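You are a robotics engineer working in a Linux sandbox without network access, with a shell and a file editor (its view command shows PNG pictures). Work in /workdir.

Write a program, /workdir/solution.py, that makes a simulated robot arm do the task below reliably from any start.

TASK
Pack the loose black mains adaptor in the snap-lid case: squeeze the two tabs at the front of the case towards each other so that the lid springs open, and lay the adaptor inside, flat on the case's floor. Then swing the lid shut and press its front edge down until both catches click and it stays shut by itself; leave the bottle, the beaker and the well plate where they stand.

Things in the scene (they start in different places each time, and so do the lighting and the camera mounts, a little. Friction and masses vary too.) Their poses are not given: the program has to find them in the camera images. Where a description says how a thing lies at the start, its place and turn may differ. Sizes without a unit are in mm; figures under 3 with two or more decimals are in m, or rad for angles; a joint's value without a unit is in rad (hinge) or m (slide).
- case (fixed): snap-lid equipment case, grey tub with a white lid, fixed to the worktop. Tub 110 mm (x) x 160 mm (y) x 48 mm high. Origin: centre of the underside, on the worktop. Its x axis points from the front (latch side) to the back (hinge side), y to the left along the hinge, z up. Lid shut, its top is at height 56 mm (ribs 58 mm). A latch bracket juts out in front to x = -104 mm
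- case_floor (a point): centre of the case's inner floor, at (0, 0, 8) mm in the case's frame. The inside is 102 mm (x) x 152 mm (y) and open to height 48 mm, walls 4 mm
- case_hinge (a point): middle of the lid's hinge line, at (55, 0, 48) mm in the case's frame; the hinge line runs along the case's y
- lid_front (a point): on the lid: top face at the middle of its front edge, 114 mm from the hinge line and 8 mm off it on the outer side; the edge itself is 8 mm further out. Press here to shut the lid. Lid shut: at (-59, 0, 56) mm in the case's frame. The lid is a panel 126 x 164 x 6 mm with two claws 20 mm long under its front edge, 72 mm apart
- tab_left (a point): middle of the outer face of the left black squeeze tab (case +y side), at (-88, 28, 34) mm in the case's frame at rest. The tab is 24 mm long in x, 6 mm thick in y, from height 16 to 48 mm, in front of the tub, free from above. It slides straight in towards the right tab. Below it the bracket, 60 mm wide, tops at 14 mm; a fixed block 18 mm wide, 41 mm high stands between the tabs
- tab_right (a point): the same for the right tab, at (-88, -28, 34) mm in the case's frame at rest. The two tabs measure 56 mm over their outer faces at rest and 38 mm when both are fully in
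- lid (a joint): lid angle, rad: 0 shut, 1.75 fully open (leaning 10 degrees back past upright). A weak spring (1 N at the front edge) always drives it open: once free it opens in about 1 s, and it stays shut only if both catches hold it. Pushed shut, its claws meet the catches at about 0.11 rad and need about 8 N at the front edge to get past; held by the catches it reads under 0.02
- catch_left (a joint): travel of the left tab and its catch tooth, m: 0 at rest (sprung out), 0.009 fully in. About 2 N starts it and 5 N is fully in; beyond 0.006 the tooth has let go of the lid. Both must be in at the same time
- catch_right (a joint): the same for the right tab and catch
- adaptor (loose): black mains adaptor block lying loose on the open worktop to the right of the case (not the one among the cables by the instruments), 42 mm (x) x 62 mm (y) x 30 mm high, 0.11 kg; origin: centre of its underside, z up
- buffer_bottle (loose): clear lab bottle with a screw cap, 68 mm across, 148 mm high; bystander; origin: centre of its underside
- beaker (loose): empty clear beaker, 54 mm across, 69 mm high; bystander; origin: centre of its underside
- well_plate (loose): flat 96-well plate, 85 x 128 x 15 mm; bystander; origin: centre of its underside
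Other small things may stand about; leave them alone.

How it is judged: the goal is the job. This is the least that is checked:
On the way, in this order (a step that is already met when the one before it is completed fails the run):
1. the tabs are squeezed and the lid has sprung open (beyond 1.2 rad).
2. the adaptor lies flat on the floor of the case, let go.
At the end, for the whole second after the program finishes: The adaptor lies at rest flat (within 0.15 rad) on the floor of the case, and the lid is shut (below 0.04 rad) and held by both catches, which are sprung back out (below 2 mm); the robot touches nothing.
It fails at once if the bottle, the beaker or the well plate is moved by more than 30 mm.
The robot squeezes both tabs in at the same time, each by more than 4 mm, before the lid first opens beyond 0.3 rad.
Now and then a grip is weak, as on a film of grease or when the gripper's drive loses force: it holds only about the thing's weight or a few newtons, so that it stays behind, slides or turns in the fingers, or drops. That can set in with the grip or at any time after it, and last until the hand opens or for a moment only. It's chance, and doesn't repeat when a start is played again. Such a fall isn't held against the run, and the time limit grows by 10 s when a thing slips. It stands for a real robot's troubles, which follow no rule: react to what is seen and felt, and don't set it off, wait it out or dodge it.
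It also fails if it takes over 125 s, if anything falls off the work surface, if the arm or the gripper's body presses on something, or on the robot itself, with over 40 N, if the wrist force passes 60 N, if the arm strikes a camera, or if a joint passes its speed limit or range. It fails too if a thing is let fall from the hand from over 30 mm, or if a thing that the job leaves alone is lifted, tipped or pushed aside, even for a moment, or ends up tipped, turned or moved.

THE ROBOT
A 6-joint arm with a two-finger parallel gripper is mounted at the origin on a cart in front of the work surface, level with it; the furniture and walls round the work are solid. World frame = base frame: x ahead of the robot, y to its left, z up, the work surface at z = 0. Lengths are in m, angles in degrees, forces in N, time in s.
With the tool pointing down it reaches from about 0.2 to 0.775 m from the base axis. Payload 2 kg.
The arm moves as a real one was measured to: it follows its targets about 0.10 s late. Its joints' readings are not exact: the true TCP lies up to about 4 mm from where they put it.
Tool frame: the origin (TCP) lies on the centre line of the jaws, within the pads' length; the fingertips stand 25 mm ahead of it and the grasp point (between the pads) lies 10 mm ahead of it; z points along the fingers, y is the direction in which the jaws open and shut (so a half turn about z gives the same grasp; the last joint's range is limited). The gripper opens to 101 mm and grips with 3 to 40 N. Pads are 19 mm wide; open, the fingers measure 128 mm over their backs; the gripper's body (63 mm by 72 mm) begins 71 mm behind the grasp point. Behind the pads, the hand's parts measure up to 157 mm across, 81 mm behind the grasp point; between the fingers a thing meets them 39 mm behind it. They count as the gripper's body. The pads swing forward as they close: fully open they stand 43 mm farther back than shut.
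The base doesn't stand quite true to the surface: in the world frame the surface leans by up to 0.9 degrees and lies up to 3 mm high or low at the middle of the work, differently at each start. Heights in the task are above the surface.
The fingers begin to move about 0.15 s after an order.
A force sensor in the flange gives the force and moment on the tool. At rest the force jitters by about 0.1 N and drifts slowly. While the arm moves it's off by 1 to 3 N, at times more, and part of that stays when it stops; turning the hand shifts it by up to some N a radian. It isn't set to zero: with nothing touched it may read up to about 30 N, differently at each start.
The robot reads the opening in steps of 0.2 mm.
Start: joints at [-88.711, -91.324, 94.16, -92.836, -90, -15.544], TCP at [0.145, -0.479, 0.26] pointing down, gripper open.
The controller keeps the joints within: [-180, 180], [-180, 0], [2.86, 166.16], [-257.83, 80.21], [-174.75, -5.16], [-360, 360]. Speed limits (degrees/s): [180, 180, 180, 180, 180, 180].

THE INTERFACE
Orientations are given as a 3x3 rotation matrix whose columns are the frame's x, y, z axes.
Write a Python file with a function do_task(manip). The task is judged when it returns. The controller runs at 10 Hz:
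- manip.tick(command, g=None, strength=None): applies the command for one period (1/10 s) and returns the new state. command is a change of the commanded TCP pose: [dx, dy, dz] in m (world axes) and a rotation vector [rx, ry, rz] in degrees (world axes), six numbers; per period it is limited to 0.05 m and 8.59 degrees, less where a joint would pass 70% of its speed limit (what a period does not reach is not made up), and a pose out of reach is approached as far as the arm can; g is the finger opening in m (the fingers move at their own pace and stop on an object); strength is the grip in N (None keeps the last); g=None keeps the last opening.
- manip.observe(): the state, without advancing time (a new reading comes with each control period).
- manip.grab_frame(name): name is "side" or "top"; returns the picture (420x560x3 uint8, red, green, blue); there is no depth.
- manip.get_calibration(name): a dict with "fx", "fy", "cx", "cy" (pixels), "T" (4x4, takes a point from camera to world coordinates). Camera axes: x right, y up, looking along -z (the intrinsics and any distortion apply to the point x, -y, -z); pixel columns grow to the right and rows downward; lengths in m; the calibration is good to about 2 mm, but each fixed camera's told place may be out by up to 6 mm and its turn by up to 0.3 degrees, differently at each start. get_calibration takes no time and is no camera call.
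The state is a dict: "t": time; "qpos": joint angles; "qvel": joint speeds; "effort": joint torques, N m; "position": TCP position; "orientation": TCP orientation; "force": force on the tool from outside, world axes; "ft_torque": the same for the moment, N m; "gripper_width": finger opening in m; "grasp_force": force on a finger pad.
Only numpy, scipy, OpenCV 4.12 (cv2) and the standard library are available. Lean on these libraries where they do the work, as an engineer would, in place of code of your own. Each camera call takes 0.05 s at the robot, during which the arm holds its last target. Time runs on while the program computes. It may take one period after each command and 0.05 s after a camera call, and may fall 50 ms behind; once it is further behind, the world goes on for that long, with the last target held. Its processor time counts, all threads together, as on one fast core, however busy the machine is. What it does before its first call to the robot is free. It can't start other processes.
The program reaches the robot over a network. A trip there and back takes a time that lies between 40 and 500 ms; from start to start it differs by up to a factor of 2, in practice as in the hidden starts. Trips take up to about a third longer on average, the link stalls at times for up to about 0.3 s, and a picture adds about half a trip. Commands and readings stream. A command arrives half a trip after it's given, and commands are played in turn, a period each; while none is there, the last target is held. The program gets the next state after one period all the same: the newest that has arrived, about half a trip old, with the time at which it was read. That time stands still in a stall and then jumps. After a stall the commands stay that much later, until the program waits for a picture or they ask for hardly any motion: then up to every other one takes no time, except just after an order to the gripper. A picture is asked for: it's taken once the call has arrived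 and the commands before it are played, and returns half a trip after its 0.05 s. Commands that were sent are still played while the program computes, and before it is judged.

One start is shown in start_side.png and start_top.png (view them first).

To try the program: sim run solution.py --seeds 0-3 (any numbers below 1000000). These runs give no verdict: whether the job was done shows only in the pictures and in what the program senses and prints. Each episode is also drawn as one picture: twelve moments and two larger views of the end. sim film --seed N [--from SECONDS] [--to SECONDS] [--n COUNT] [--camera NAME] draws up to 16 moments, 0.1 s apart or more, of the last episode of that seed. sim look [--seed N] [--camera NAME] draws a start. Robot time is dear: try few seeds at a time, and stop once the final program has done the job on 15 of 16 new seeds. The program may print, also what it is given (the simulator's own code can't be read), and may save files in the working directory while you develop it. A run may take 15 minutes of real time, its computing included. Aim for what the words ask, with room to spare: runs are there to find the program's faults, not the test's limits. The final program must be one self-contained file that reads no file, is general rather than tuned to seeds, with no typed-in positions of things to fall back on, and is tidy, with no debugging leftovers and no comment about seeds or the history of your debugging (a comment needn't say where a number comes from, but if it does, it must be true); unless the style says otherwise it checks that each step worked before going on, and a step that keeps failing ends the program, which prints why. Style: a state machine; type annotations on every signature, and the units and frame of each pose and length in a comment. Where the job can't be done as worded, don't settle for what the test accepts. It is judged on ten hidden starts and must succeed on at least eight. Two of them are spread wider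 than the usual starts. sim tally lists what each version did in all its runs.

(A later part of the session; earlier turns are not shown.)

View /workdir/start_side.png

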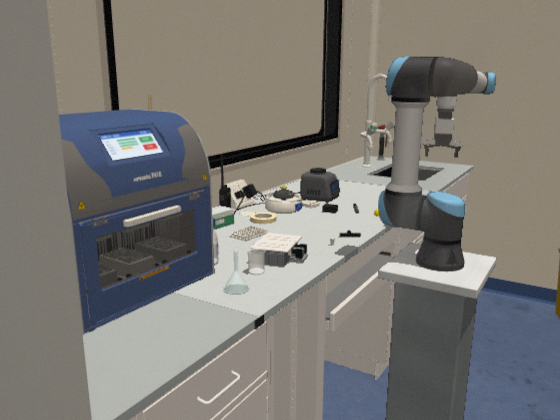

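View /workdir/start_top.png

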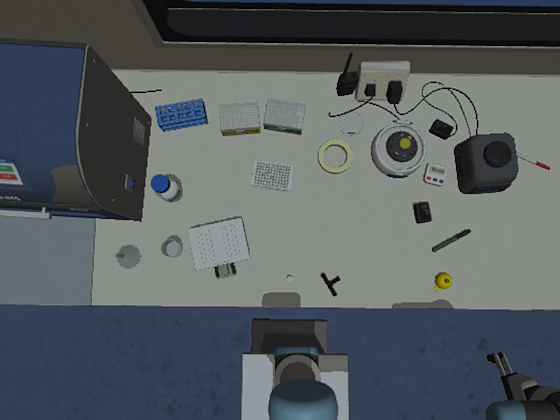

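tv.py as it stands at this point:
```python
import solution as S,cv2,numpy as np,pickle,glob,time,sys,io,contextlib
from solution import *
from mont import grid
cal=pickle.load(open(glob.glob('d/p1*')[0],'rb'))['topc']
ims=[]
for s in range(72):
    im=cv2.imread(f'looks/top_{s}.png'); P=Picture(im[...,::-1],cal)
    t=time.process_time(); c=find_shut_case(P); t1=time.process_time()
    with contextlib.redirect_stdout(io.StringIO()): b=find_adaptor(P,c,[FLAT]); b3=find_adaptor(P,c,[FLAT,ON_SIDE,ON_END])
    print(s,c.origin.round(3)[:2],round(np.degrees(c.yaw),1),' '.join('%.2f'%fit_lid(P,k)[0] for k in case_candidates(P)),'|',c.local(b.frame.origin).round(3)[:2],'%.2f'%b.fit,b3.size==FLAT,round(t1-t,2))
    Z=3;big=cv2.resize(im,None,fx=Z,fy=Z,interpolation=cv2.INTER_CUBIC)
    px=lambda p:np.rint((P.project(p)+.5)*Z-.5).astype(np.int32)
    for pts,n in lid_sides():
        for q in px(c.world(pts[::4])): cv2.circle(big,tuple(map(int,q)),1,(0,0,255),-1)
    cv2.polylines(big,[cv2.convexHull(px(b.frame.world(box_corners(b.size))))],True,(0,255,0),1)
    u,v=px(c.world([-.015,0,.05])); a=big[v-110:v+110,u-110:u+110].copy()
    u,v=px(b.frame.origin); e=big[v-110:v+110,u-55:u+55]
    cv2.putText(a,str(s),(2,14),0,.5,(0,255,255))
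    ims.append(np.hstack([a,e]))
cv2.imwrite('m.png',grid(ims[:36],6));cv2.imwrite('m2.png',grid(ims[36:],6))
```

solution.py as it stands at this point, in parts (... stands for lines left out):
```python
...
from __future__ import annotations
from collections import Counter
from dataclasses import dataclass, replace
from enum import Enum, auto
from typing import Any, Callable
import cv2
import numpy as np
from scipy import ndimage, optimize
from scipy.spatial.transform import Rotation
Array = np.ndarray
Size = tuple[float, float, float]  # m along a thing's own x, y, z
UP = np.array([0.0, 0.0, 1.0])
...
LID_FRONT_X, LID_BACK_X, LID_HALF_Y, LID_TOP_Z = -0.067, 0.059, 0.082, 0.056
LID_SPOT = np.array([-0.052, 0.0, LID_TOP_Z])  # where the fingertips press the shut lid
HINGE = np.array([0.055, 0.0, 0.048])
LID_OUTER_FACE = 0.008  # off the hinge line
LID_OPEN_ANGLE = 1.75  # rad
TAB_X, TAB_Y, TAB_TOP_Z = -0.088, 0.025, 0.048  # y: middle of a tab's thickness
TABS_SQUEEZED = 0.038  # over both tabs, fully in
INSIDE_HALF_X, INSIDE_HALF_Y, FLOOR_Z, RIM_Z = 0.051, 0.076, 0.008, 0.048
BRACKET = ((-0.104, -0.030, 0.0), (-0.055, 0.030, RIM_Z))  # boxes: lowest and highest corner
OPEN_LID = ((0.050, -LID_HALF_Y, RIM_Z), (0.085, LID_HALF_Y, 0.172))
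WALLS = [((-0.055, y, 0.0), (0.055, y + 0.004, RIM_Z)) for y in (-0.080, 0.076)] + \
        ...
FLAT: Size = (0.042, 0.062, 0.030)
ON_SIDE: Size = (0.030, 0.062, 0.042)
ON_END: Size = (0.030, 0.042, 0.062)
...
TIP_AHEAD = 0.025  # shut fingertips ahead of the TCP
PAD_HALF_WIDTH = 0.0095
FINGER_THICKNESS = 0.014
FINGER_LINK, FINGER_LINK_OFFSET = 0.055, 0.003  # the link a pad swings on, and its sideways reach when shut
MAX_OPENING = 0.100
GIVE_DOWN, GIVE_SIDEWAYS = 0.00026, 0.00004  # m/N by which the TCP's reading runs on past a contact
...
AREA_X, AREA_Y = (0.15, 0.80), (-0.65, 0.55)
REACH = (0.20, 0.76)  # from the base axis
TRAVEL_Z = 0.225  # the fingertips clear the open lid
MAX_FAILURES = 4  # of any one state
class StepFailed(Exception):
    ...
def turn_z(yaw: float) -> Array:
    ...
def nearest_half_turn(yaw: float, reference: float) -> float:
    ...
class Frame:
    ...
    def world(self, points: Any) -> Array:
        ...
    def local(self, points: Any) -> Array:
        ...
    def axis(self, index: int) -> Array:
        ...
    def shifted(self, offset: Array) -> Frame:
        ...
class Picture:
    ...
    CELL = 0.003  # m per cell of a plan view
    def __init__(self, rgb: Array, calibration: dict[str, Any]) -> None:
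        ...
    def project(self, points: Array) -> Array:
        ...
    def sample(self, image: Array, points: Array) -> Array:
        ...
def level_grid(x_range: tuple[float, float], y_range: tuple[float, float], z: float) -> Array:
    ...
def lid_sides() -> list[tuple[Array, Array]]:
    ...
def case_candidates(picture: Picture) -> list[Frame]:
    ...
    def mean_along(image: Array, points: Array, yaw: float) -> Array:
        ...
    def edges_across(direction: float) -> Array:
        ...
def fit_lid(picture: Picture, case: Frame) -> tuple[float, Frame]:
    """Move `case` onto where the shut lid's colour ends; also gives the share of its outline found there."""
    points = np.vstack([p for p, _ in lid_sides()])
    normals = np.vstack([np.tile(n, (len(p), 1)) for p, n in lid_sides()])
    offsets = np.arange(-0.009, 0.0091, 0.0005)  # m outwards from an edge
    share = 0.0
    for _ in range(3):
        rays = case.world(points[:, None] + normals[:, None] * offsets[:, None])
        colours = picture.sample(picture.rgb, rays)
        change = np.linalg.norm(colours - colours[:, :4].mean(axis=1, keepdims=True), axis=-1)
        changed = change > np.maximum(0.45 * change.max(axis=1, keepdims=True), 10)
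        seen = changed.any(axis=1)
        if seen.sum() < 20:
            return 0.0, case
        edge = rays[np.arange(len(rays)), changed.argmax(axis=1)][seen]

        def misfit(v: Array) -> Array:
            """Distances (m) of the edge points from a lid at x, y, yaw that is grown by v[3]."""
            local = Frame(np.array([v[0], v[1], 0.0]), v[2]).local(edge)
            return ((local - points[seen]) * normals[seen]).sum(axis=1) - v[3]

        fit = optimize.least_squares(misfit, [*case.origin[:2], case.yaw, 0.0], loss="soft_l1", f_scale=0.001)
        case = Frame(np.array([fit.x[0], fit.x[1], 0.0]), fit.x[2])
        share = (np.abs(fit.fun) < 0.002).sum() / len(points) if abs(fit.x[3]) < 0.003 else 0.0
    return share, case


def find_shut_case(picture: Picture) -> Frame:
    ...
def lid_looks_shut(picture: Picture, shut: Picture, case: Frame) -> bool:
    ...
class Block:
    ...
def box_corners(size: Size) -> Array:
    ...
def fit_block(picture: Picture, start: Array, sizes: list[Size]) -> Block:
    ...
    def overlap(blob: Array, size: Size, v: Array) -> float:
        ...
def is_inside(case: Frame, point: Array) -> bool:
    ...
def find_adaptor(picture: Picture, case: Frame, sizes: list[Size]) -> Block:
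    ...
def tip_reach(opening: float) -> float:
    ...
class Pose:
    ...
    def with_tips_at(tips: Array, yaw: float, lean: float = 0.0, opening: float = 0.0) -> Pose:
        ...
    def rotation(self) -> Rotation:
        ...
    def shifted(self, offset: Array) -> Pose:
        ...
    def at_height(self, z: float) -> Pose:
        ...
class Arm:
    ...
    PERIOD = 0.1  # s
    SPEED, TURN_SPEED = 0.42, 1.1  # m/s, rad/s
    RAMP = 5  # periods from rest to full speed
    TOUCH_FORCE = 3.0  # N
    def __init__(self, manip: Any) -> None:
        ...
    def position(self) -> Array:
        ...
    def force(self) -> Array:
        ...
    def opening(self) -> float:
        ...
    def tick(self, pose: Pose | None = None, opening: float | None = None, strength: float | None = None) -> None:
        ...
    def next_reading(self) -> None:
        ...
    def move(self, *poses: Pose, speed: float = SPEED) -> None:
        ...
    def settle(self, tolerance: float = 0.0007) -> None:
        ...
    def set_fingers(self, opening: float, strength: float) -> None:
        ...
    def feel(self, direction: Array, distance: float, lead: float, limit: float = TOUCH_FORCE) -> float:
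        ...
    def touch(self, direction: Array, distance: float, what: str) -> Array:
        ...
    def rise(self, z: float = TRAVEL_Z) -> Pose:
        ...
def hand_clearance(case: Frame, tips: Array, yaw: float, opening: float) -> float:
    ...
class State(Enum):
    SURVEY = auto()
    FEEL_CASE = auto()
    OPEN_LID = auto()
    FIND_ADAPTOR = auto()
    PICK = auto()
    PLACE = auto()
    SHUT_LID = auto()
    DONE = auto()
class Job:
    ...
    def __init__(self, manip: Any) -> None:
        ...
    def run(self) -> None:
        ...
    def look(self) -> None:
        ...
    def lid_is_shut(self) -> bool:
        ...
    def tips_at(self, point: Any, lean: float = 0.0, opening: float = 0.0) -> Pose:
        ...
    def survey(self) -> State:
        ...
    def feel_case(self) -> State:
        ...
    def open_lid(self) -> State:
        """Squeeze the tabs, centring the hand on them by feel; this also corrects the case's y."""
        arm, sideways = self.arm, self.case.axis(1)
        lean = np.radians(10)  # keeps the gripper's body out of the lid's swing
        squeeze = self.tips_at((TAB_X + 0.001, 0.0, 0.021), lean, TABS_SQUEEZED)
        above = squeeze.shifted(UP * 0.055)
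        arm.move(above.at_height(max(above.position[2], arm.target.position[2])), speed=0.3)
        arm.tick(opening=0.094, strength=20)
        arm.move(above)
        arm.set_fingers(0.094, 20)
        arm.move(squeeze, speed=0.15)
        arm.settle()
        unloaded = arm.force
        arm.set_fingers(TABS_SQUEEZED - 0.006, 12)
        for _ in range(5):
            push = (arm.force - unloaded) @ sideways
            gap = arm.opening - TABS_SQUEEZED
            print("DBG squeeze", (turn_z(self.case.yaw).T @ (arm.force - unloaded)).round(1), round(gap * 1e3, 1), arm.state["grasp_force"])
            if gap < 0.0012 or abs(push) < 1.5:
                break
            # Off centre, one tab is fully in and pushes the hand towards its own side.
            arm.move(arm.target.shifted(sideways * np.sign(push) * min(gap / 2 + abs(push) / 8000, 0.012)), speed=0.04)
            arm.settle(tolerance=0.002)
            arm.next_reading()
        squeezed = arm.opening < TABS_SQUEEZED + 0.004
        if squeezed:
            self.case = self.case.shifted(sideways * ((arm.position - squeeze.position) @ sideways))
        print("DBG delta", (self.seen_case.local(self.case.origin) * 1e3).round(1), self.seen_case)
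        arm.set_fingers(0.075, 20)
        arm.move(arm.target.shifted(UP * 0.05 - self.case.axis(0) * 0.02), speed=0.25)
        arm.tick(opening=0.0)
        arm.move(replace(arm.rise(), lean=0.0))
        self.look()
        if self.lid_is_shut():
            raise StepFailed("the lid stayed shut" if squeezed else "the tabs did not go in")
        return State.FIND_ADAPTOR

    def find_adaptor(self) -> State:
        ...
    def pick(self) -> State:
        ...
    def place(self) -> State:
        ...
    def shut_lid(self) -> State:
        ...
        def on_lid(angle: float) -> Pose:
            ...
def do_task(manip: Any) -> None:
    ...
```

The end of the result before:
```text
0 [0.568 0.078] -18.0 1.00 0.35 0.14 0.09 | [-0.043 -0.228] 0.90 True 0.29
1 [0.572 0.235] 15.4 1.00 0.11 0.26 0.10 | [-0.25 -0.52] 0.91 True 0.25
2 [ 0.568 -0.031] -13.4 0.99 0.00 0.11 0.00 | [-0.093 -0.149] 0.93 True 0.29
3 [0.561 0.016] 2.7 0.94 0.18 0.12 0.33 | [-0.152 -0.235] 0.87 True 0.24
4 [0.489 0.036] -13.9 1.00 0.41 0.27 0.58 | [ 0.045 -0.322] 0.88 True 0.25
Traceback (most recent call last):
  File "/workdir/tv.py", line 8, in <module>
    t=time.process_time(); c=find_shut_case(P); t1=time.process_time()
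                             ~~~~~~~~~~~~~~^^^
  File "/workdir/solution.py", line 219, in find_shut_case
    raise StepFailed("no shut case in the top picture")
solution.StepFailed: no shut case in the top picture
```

```bash
cd /workdir; cat > t2.py <<'E'
from solution import *
import pickle,glob
cal=pickle.load(open(glob.glob('d/p1*')[0],'rb'))['topc']
import solution
ls=optimize.least_squares
last=[]
def spy(*a,**k):
    r=ls(*a,**k); last.append(r); return r
solution.optimize.least_squares=spy
for s in range(72):
    P=Picture(cv2.imread(f'looks/top_{s}.png')[...,::-1],cal); o=[]
    for k in case_candidates(P)[:3]:
        sh,c=fit_lid(P,k); o.append('%s %.2f g%.1f'%(c.origin[:2].round(2),sh,last[-1].x[3]*1e3))
    print(s,*o,sep=' | ')
E
python3 t2.py
```

```text
0 | [0.57 0.08] 1.00 g-1.2 | [0.56 0.06] 0.35 g-2.4 | [ 0.54 -0.1 ] 0.14 g1.2
1 | [0.57 0.24] 1.00 g-0.7 | [0.38 0.5 ] 0.11 g1.2 | [0.56 0.27] 0.26 g-0.2
2 | [ 0.57 -0.03] 0.99 g-2.4 | [ 0.56 -0.05] 0.00 g-3.1 | [0.34 0.51] 0.11 g-0.4
3 | [0.56 0.02] 0.94 g-2.2 | [ 0.34 -0.19] 0.18 g-1.0 | [0.61 0.39] 0.12 g1.1
4 | [0.49 0.04] 1.00 g-1.3 | [ 0.32 -0.02] 0.41 g2.4 | [ 0.72 -0.41] 0.27 g-1.1
5 | [0.54 0.12] 0.00 g-3.1 | [0.54 0.12] 0.00 g-3.1 | [ 0.72 -0.43] 0.25 g-1.6
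6 | [0.56 0.03] 0.99 g-2.5 | [0.39 0.5 ] 0.11 g2.1 | [ 0.64 -0.18] 0.19 g-0.8
7 | [0.55 0.17] 0.99 g-0.5 | [0.37 0.51] 0.09 g0.8 | [0.55 0.17] 0.53 g-0.1
8 | [0.54 0.16] 0.98 g-2.2 | [0.35 0.5 ] 0.00 g3.1 | [0.54 0.16] 0.85 g-1.8
9 | [0.57 0.04] 0.99 g-2.6 | [ 0.7  -0.45] 0.00 g-3.2 | [ 0.62 -0.11] 0.17 g1.3
10 | [0.49 0.15] 0.99 g-2.5 | [0.36 0.5 ] 0.09 g0.3 | [0.48 0.51] 0.11 g-0.1
11 | [ 0.57 -0.  ] 0.99 g-1.3 | [ 0.7  -0.43] 0.28 g-1.6 | [0.34 0.5 ] 0.13 g0.5
12 | [0.49 0.1 ] 1.00 g-2.9 | [0.35 0.01] 0.00 g3.3 | [0.38 0.5 ] 0.12 g2.4
13 | [0.58 0.25] 0.99 g-1.4 | [0.58 0.22] 0.43 g-1.3 | [0.58 0.26] 0.21 g-0.6
14 | [0.59 0.18] 0.99 g-1.4 | [ 0.28 -0.03] 0.41 g-1.2 | [0.58 0.19] 0.67 g-0.9
15 | [0.56 0.07] 1.00 g-1.2 | [0.56 0.09] 0.23 g-1.5 | [ 0.72 -0.45] 0.27 g-1.7
16 | [0.52 0.12] 0.98 g-2.6 | [0.52 0.12] 0.98 g-2.6 | [ 0.73 -0.43] 0.33 g-1.4
17 | [0.52 0.12] 1.00 g-0.7 | [0.52 0.12] 0.76 g-0.4 | [ 0.75 -0.44] 0.31 g-1.3
18 | [0.55 0.12] 0.99 g-3.0 | [ 0.34 -0.33] 0.37 g2.6 | [0.34 0.51] 0.09 g0.7
19 | [0.52 0.11] 0.99 g-3.0 | [0.36 0.5 ] 0.13 g2.6 | [ 0.73 -0.42] 0.19 g-1.0
20 | [0.47 0.2 ] 0.99 g-0.9 | [0.47 0.24] 0.33 g1.0 | [0.38 0.32] 0.00 g-3.1
21 | [0.5  0.05] 1.00 g-2.6 | [ 0.71 -0.42] 0.32 g-1.9 | [0.36 0.5 ] 0.11 g-0.6
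22 | [0.57 0.06] 0.97 g-2.8 | [0.57 0.06] 0.23 g0.3 | [ 0.71 -0.43] 0.34 g-1.6
23 | [0.61 0.21] 1.00 g-2.2 | [0.62 0.24] 0.37 g-0.8 | [0.38 0.49] 0.14 g1.5
24 | [0.63 0.09] 0.64 g-1.1 | [ 0.35 -0.33] 0.00 g3.1 | [0.35 0.51] 0.11 g-1.1
25 | [0.57 0.07] 0.99 g-2.1 | [0.49 0.49] 0.18 g1.5 | [0.57 0.04] 0.22 g-2.9
26 | [0.54 0.  ] 0.99 g-2.4 | [0.36 0.5 ] 0.14 g1.7 | [0.35 0.5 ] 0.05 g2.4
27 | [0.52 0.17] 1.00 g-2.5 | [0.52 0.18] 0.48 g-1.4 | [0.39 0.5 ] 0.08 g1.8
28 | [0.51 0.08] 1.00 g-1.3 | [0.35 0.51] 0.00 g3.2 | [0.51 0.1 ] 0.17 g-1.9
29 | [0.51 0.03] 0.99 g-2.2 | [ 0.72 -0.43] 0.37 g-1.5 | [0.33 0.5 ] 0.10 g-0.3
30 | [0.5  0.07] 1.00 g-2.1 | [0.5 0.1] 0.62 g-2.5 | [0.36 0.51] 0.17 g-0.4
31 | [0.5  0.02] 0.97 g-2.1 | [ 0.33 -0.  ] 0.16 g1.8 | [0.37 0.5 ] 0.08 g2.6
32 | [0.51 0.23] 0.90 g-2.2 | [0.51 0.23] 0.89 g-2.2 | [ 0.32 -0.01] 0.24 g-2.7
33 | [0.58 0.16] 0.97 g-2.3 | [0.58 0.16] 0.46 g-0.3 | [0.32 0.5 ] 0.18 g0.4
34 | [0.6  0.17] 0.99 g-1.4 | [0.59 0.14] 0.19 g-2.3 | [0.6  0.17] 0.58 g-0.8
35 | [0.62 0.02] 0.99 g-2.0 | [0.37 0.49] 0.08 g0.1 | [0.35 0.51] 0.08 g0.1
36 | [0.56 0.01] 1.00 g-2.1 | [0.56 0.01] 0.78 g-1.1 | [ 0.72 -0.44] 0.22 g0.7
37 | [0.54 0.17] 0.98 g-1.9 | [ 0.7  -0.43] 0.22 g-1.6 | [0.54 0.16] 0.40 g-2.2
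38 | [0.55 0.01] 0.98 g-1.3 | [ 0.56 -0.01] 0.27 g-2.6 | [0.33 0.51] 0.08 g-0.1
39 | [0.54 0.01] 0.97 g-2.2 | [0.35 0.49] 0.10 g-0.1 | [ 0.6 -0.1] 0.19 g1.4
40 | [0.48 0.13] 1.00 g-1.1 | [0.47 0.12] 0.39 g-2.3 | [ 0.72 -0.46] 0.40 g-2.0
41 | [0.56 0.07] 1.00 g-1.9 | [0.35 0.5 ] 0.14 g2.6 | [ 0.72 -0.43] 0.35 g-1.8
42 | [0.59 0.2 ] 1.00 g-2.4 | [ 0.71 -0.43] 0.32 g-1.1 | [0.36 0.5 ] 0.00 g3.1
43 | [ 0.55 -0.08] 0.98 g-1.8 | [ 0.55 -0.08] 0.94 g-1.9 | [0.36 0.5 ] 0.00 g3.3
44 | [0.54 0.05] 1.00 g-1.6 | [0.53 0.07] 0.63 g-2.1 | [ 0.52 -0.61] 0.10 g1.3
45 | [0.58 0.02] 0.94 g-2.0 | [0.32 0.5 ] 0.13 g1.6 | [ 0.59 -0.  ] 0.29 g-2.0
46 | [ 0.6  -0.09] 0.98 g-1.1 | [ 0.6  -0.08] 0.38 g0.0 | [0.35 0.51] 0.06 g0.2
47 | [0.59 0.13] 1.00 g-1.3 | [0.59 0.12] 0.39 g-1.7 | [0.59 0.14] 0.20 g-0.3
48 | [0.45 0.19] 1.00 g-2.2 | [0.32 0.5 ] 0.12 g-0.3 | [ 0.72 -0.42] 0.24 g-0.4
49 | [0.56 0.17] 0.99 g-2.2 | [ 0.71 -0.44] 0.25 g-2.0 | [0.56 0.17] 0.81 g-1.7
50 | [0.6  0.04] 0.97 g-2.2 | [0.6  0.02] 0.00 g-3.1 | [0.34 0.5 ] 0.13 g-0.6
51 | [0.52 0.1 ] 0.97 g-1.5 | [0.36 0.1 ] 0.40 g2.4 | [ 0.71 -0.41] 0.40 g-2.8
52 | [0.55 0.06] 1.00 g-1.7 | [0.36 0.5 ] 0.12 g1.4 | [0.55 0.04] 0.15 g0.4
53 | [0.58 0.14] 0.99 g-2.1 | [0.58 0.16] 0.15 g-2.5 | [0.36 0.5 ] 0.10 g-1.2
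54 | [0.54 0.2 ] 0.99 g-2.7 | [0.36 0.5 ] 0.00 g3.2 | [0.34 0.52] 0.06 g-0.6
55 | [0.5  0.23] 1.00 g-0.9 | [0.5  0.23] 0.46 g-0.0 | [0.36 0.51] 0.07 g1.8
56 | [0.59 0.11] 1.00 g-2.3 | [0.35 0.5 ] 0.10 g2.8 | [ 0.73 -0.41] 0.23 g-1.0
57 | [0.58 0.18] 1.00 g-2.4 | [ 0.7  -0.45] 0.32 g-2.0 | [0.58 0.18] 0.95 g-2.4
58 | [0.61 0.16] 1.00 g-2.0 | [0.38 0.51] 0.08 g0.0 | [0.36 0.5 ] 0.09 g1.5
59 | [0.58 0.27] 0.99 g-2.2 | [0.58 0.26] 0.72 g-2.2 | [0.34 0.51] 0.09 g2.0
60 | [0.51 0.03] 1.00 g-0.9 | [0.51 0.  ] 0.26 g-1.0 | [ 0.66 -0.11] 0.25 g1.9
61 | [0.54 0.04] 0.97 g-1.5 | [0.55 0.02] 0.00 g-3.4 | [0.34 0.51] 0.11 g-0.6
62 | [0.59 0.2 ] 0.97 g-2.1 | [0.58 0.18] 0.34 g-2.7 | [0.59 0.2 ] 0.96 g-2.1
63 | [0.52 0.18] 1.00 g-2.6 | [0.52 0.19] 0.41 g-1.2 | [0.34 0.5 ] 0.11 g0.5
64 | [0.56 0.06] 0.95 g-2.3 | [ 0.7  -0.45] 0.18 g-1.6 | [0.32 0.5 ] 0.10 g-0.5
65 | [0.59 0.14] 0.99 g-1.7 | [0.6  0.16] 0.32 g-2.3 | [0.36 0.5 ] 0.09 g2.3
66 | [0.6  0.05] 0.99 g-3.0 | [0.6  0.05] 0.48 g-2.0 | [ 0.72 -0.43] 0.19 g-1.5
67 | [0.48 0.1 ] 0.99 g-2.4 | [0.47 0.08] 0.00 g-3.0 | [ 0.33 -0.19] 0.17 g-1.8
68 | [0.52 0.23] 0.99 g-2.1 | [ 0.7  -0.42] 0.32 g-1.5 | [0.51 0.25] 0.22 g-1.5
69 | [0.47 0.12] 0.99 g-2.2 | [0.34 0.21] 0.42 g-1.1 | [ 0.72 -0.42] 0.24 g-0.8
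70 | [0.56 0.17] 0.99 g-1.6 | [0.38 0.51] 0.09 g-0.1 | [0.57 0.13] 0.74 g-1.4
71 | [0.56 0.1 ] 0.98 g-2.3 | [0.38 0.5 ] 0.10 g2.7 | [0.36 0.51] 0.09 g-1.5
```

```bash
cd /workdir; sed -i 's/if abs(fit.x\[3\]) < 0.003 else/if -0.005 < fit.x[3] < 0.002 else/; s/    for _ in range(3):\n        rays/XX/' solution.py; python3 - <<'E'
s=open('solution.py').read()
s=s.replace("    for _ in range(3):\n        rays","    for _ in range(5):\n        rays")
open('solution.py','w').write(s)
E
python3 tv.py
```

View /workdir/m.png

```text
0 [0.568 0.078] -18.0 1.00 0.75 0.00 0.09 | [-0.043 -0.228] 0.90 True 0.34
1 [0.572 0.236] 15.4 1.00 0.08 0.52 0.00 | [-0.25 -0.52] 0.91 True 0.3
2 [ 0.568 -0.031] -13.4 0.99 0.75 0.14 0.00 | [-0.093 -0.149] 0.93 True 0.31
3 [0.561 0.016] 2.7 0.94 0.18 0.12 0.37 | [-0.152 -0.235] 0.87 True 0.29
4 [0.489 0.036] -13.9 1.00 0.00 0.33 0.56 | [ 0.045 -0.322] 0.88 True 0.36
5 [0.538 0.122] -7.6 0.97 0.97 0.18 0.00 | [-0.144 -0.338] 0.88 True 0.39
6 [0.556 0.03 ] -6.5 0.98 0.00 0.20 0.26 | [ 0.05  -0.273] 0.93 True 0.39
7 [0.548 0.172] -9.5 0.99 0.06 0.99 0.28 | [-0.052 -0.299] 0.92 True 0.37
8 [0.538 0.159] 10.2 0.98 0.00 0.98 0.08 | [-0.194 -0.44 ] 0.86 True 0.36
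9 [0.57  0.038] 7.8 0.99 0.33 0.16 0.06 | [-0.023 -0.232] 0.88 True 0.31
10 [0.493 0.155] -11.6 0.99 0.09 0.15 0.00 | [ 0.024 -0.411] 0.90 True 0.34
11 [ 0.572 -0.003] -17.7 0.99 0.28 0.12 0.23 | [-0.06  -0.329] 0.93 True 0.34
12 [0.493 0.1  ] -13.7 1.00 0.00 0.00 0.28 | [ 0.127 -0.342] 0.86 True 0.31
13 [0.583 0.248] -8.2 0.99 0.56 0.94 0.12 | [-0.039 -0.375] 0.93 True 0.31
14 [0.585 0.185] 12.8 0.99 0.38 0.99 0.00 | [-0.347 -0.484] 0.92 True 0.33
15 [0.557 0.073] -16.2 1.00 0.97 0.19 0.10 | [ 0.071 -0.329] 0.95 True 0.33
16 [0.516 0.116] -6.0 0.98 0.98 0.23 0.07 | [-0.073 -0.492] 0.87 True 0.31
17 [0.521 0.125] -4.5 1.00 1.00 0.33 0.16 | [ 0.033 -0.447] 0.91 True 0.3
18 [0.546 0.124] -14.9 0.99 0.00 0.10 0.00 | [-0.004 -0.449] 0.86 False 0.32
19 [0.519 0.107] -15.1 0.99 0.00 0.25 0.33 | [ 0.082 -0.39 ] 0.87 True 0.3
20 [0.467 0.198] 0.8 0.99 0.72 0.40 0.15 | [ 0.031 -0.482] 0.87 True 0.3
21 [0.504 0.048] -16.5 1.00 0.34 0.10 0.24 | [-0.003 -0.195] 0.90 True 0.3
22 [0.57  0.057] 3.5 0.97 0.87 0.35 0.07 | [-0.165 -0.184] 0.87 True 0.3
23 [0.611 0.208] -16.2 1.00 0.62 0.19 0.43 | [ 0.076 -0.48 ] 0.90 True 0.3
24 [0.626 0.087] -0.7 0.65 0.00 0.10 0.27 | [-0.253 -0.32 ] 0.90 True 0.3
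25 [0.568 0.069] -6.7 0.99 0.19 0.21 0.42 | [-0.093 -0.352] 0.83 False 0.3
26 [0.545 0.   ] 6.5 0.99 0.00 0.00 0.40 | [-0.16  -0.201] 0.89 True 0.31
27 [0.516 0.173] -8.4 1.00 0.99 0.00 0.00 | [ 0.086 -0.479] 0.89 True 0.31
28 [0.505 0.084] -15.8 1.00 0.00 0.17 0.00 | [-0.064 -0.28 ] 0.89 True 0.31
29 [0.512 0.026] -9.1 0.99 0.39 0.10 0.00 | [-0.007 -0.256] 0.87 True 0.3
30 [0.498 0.07 ] 1.3 1.00 0.61 0.17 0.40 | [-0.092 -0.206] 0.94 True 0.32
31 [0.499 0.017] -1.6 0.97 0.17 0.00 0.24 | [ 0.04  -0.428] 0.90 True 0.31
32 [0.514 0.227] -7.1 0.88 0.88 0.22 0.13 | [-0.053 -0.548] 0.89 True 0.31
33 [0.577 0.16 ] -9.0 0.97 0.98 0.13 0.62 | [-0.105 -0.552] 0.91 True 0.32
34 [0.597 0.169] 5.8 0.99 0.41 0.99 0.12 | [-0.205 -0.341] 0.94 True 0.32
35 [0.621 0.02 ] 14.0 0.99 0.09 0.08 0.32 | [-0.226 -0.365] 0.88 False 0.29
36 [0.565 0.011] -3.7 1.00 0.99 0.34 0.00 | [-0.132 -0.335] 0.91 True 0.32
37 [0.543 0.172] 4.8 0.98 0.31 0.57 0.00 | [-0.183 -0.372] 0.85 True 0.34
38 [0.555 0.009] 3.4 0.97 0.64 0.08 0.00 | [-0.174 -0.326] 0.89 True 0.3
39 [0.54  0.009] -6.7 0.97 0.08 0.23 0.10 | [ 0.032 -0.188] 0.86 False 0.29
40 [0.48  0.135] -17.7 1.00 0.76 0.38 0.42 | [ 0.078 -0.393] 0.91 True 0.29
41 [0.561 0.074] 9.9 1.00 0.00 0.35 0.08 | [-0.154 -0.288] 0.86 False 0.3
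42 [0.585 0.196] 4.0 1.00 0.31 0.00 0.22 | [-0.167 -0.472] 0.91 True 0.28
43 [ 0.552 -0.084] 11.9 0.98 0.98 0.00 0.12 | [-0.241 -0.274] 0.90 True 0.3
44 [0.54  0.051] 15.8 1.00 0.64 0.09 0.13 | [-0.134 -0.205] 0.92 True 0.22
45 [0.58  0.024] 10.4 0.94 0.15 0.28 0.29 | [-0.136 -0.263] 0.91 True 0.23
46 [ 0.601 -0.09 ] 4.1 0.98 0.98 0.10 0.97 | [-0.062 -0.254] 0.92 True 0.23
47 [0.59  0.131] -12.9 1.00 0.99 0.99 0.08 | [ 0.129 -0.374] 0.90 True 0.22
48 [0.454 0.185] 6.9 1.00 0.10 0.24 0.13 | [-0.06  -0.367] 0.90 True 0.31
49 [0.561 0.173] 1.4 0.99 0.26 0.99 0.56 | [-0.036 -0.501] 0.91 True 0.24
50 [0.598 0.045] 14.3 0.97 0.30 0.08 0.35 | [-0.27  -0.182] 0.91 True 0.24
51 [0.522 0.096] -11.7 0.97 0.00 0.31 0.00 | [ 0.052 -0.418] 0.89 True 0.22
52 [0.553 0.056] -17.6 1.00 0.00 0.18 0.20 | [-0.091 -0.247] 0.89 True 0.36
53 [0.579 0.138] 13.0 0.99 0.24 0.11 0.36 | [-0.202 -0.413] 0.90 True 0.22
54 [0.543 0.197] 1.2 0.99 0.00 0.10 0.19 | [-0.204 -0.539] 0.86 False 0.23
55 [0.498 0.227] -9.3 1.00 1.00 0.00 0.29 | [ 0.058 -0.436] 0.92 True 0.21
56 [0.59 0.11] 8.1 1.00 0.00 0.33 0.15 | [-0.149 -0.337] 0.87 True 0.21
57 [0.582 0.181] -6.6 1.00 0.29 1.00 0.15 | [-0.016 -0.463] 0.85 False 0.26
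58 [0.611 0.16 ] -11.5 1.00 0.08 0.10 0.35 | [-0.122 -0.51 ] 0.93 True 0.2
59 [0.58  0.269] -4.3 0.99 0.49 0.00 0.08 | [-0.097 -0.471] 0.84 False 0.21
60 [0.513 0.029] 15.1 1.00 0.25 0.26 0.29 | [ 0.03 -0.22] 0.92 True 0.21
61 [0.544 0.043] 7.2 0.97 0.57 0.10 0.97 | [-0.104 -0.22 ] 0.87 True 0.22
62 [0.589 0.201] -8.4 0.97 0.54 0.97 0.00 | [-0.048 -0.411] 0.91 True 0.23
63 [0.519 0.181] -1.3 1.00 0.99 0.10 0.38 | [-0.094 -0.436] 0.92 True 0.21
64 [0.565 0.064] -7.4 0.95 0.20 0.10 0.29 | [-0.003 -0.3  ] 0.86 False 0.21
65 [0.594 0.136] -9.9 0.99 0.67 0.00 0.15 | [-0.061 -0.327] 0.86 True 0.24
66 [0.601 0.051] 3.5 0.98 0.98 0.27 0.18 | [-0.116 -0.179] 0.88 True 0.35
67 [0.477 0.104] -8.7 0.99 0.65 0.15 0.29 | [-0.034 -0.403] 0.93 True 0.32
68 [0.524 0.234] 1.8 0.99 0.36 0.17 0.11 | [-0.163 -0.535] 0.91 True 0.31
69 [0.471 0.12 ] 7.5 0.99 0.42 0.31 0.33 | [ 0.02 -0.4 ] 0.88 True 0.27
70 [0.558 0.167] 13.6 0.99 0.10 0.74 0.08 | [-0.219 -0.307] 0.91 True 0.32
71 [0.559 0.099] 2.8 0.98 0.00 0.10 0.33 | [-0.041 -0.428] 0.92 True 0.29
```

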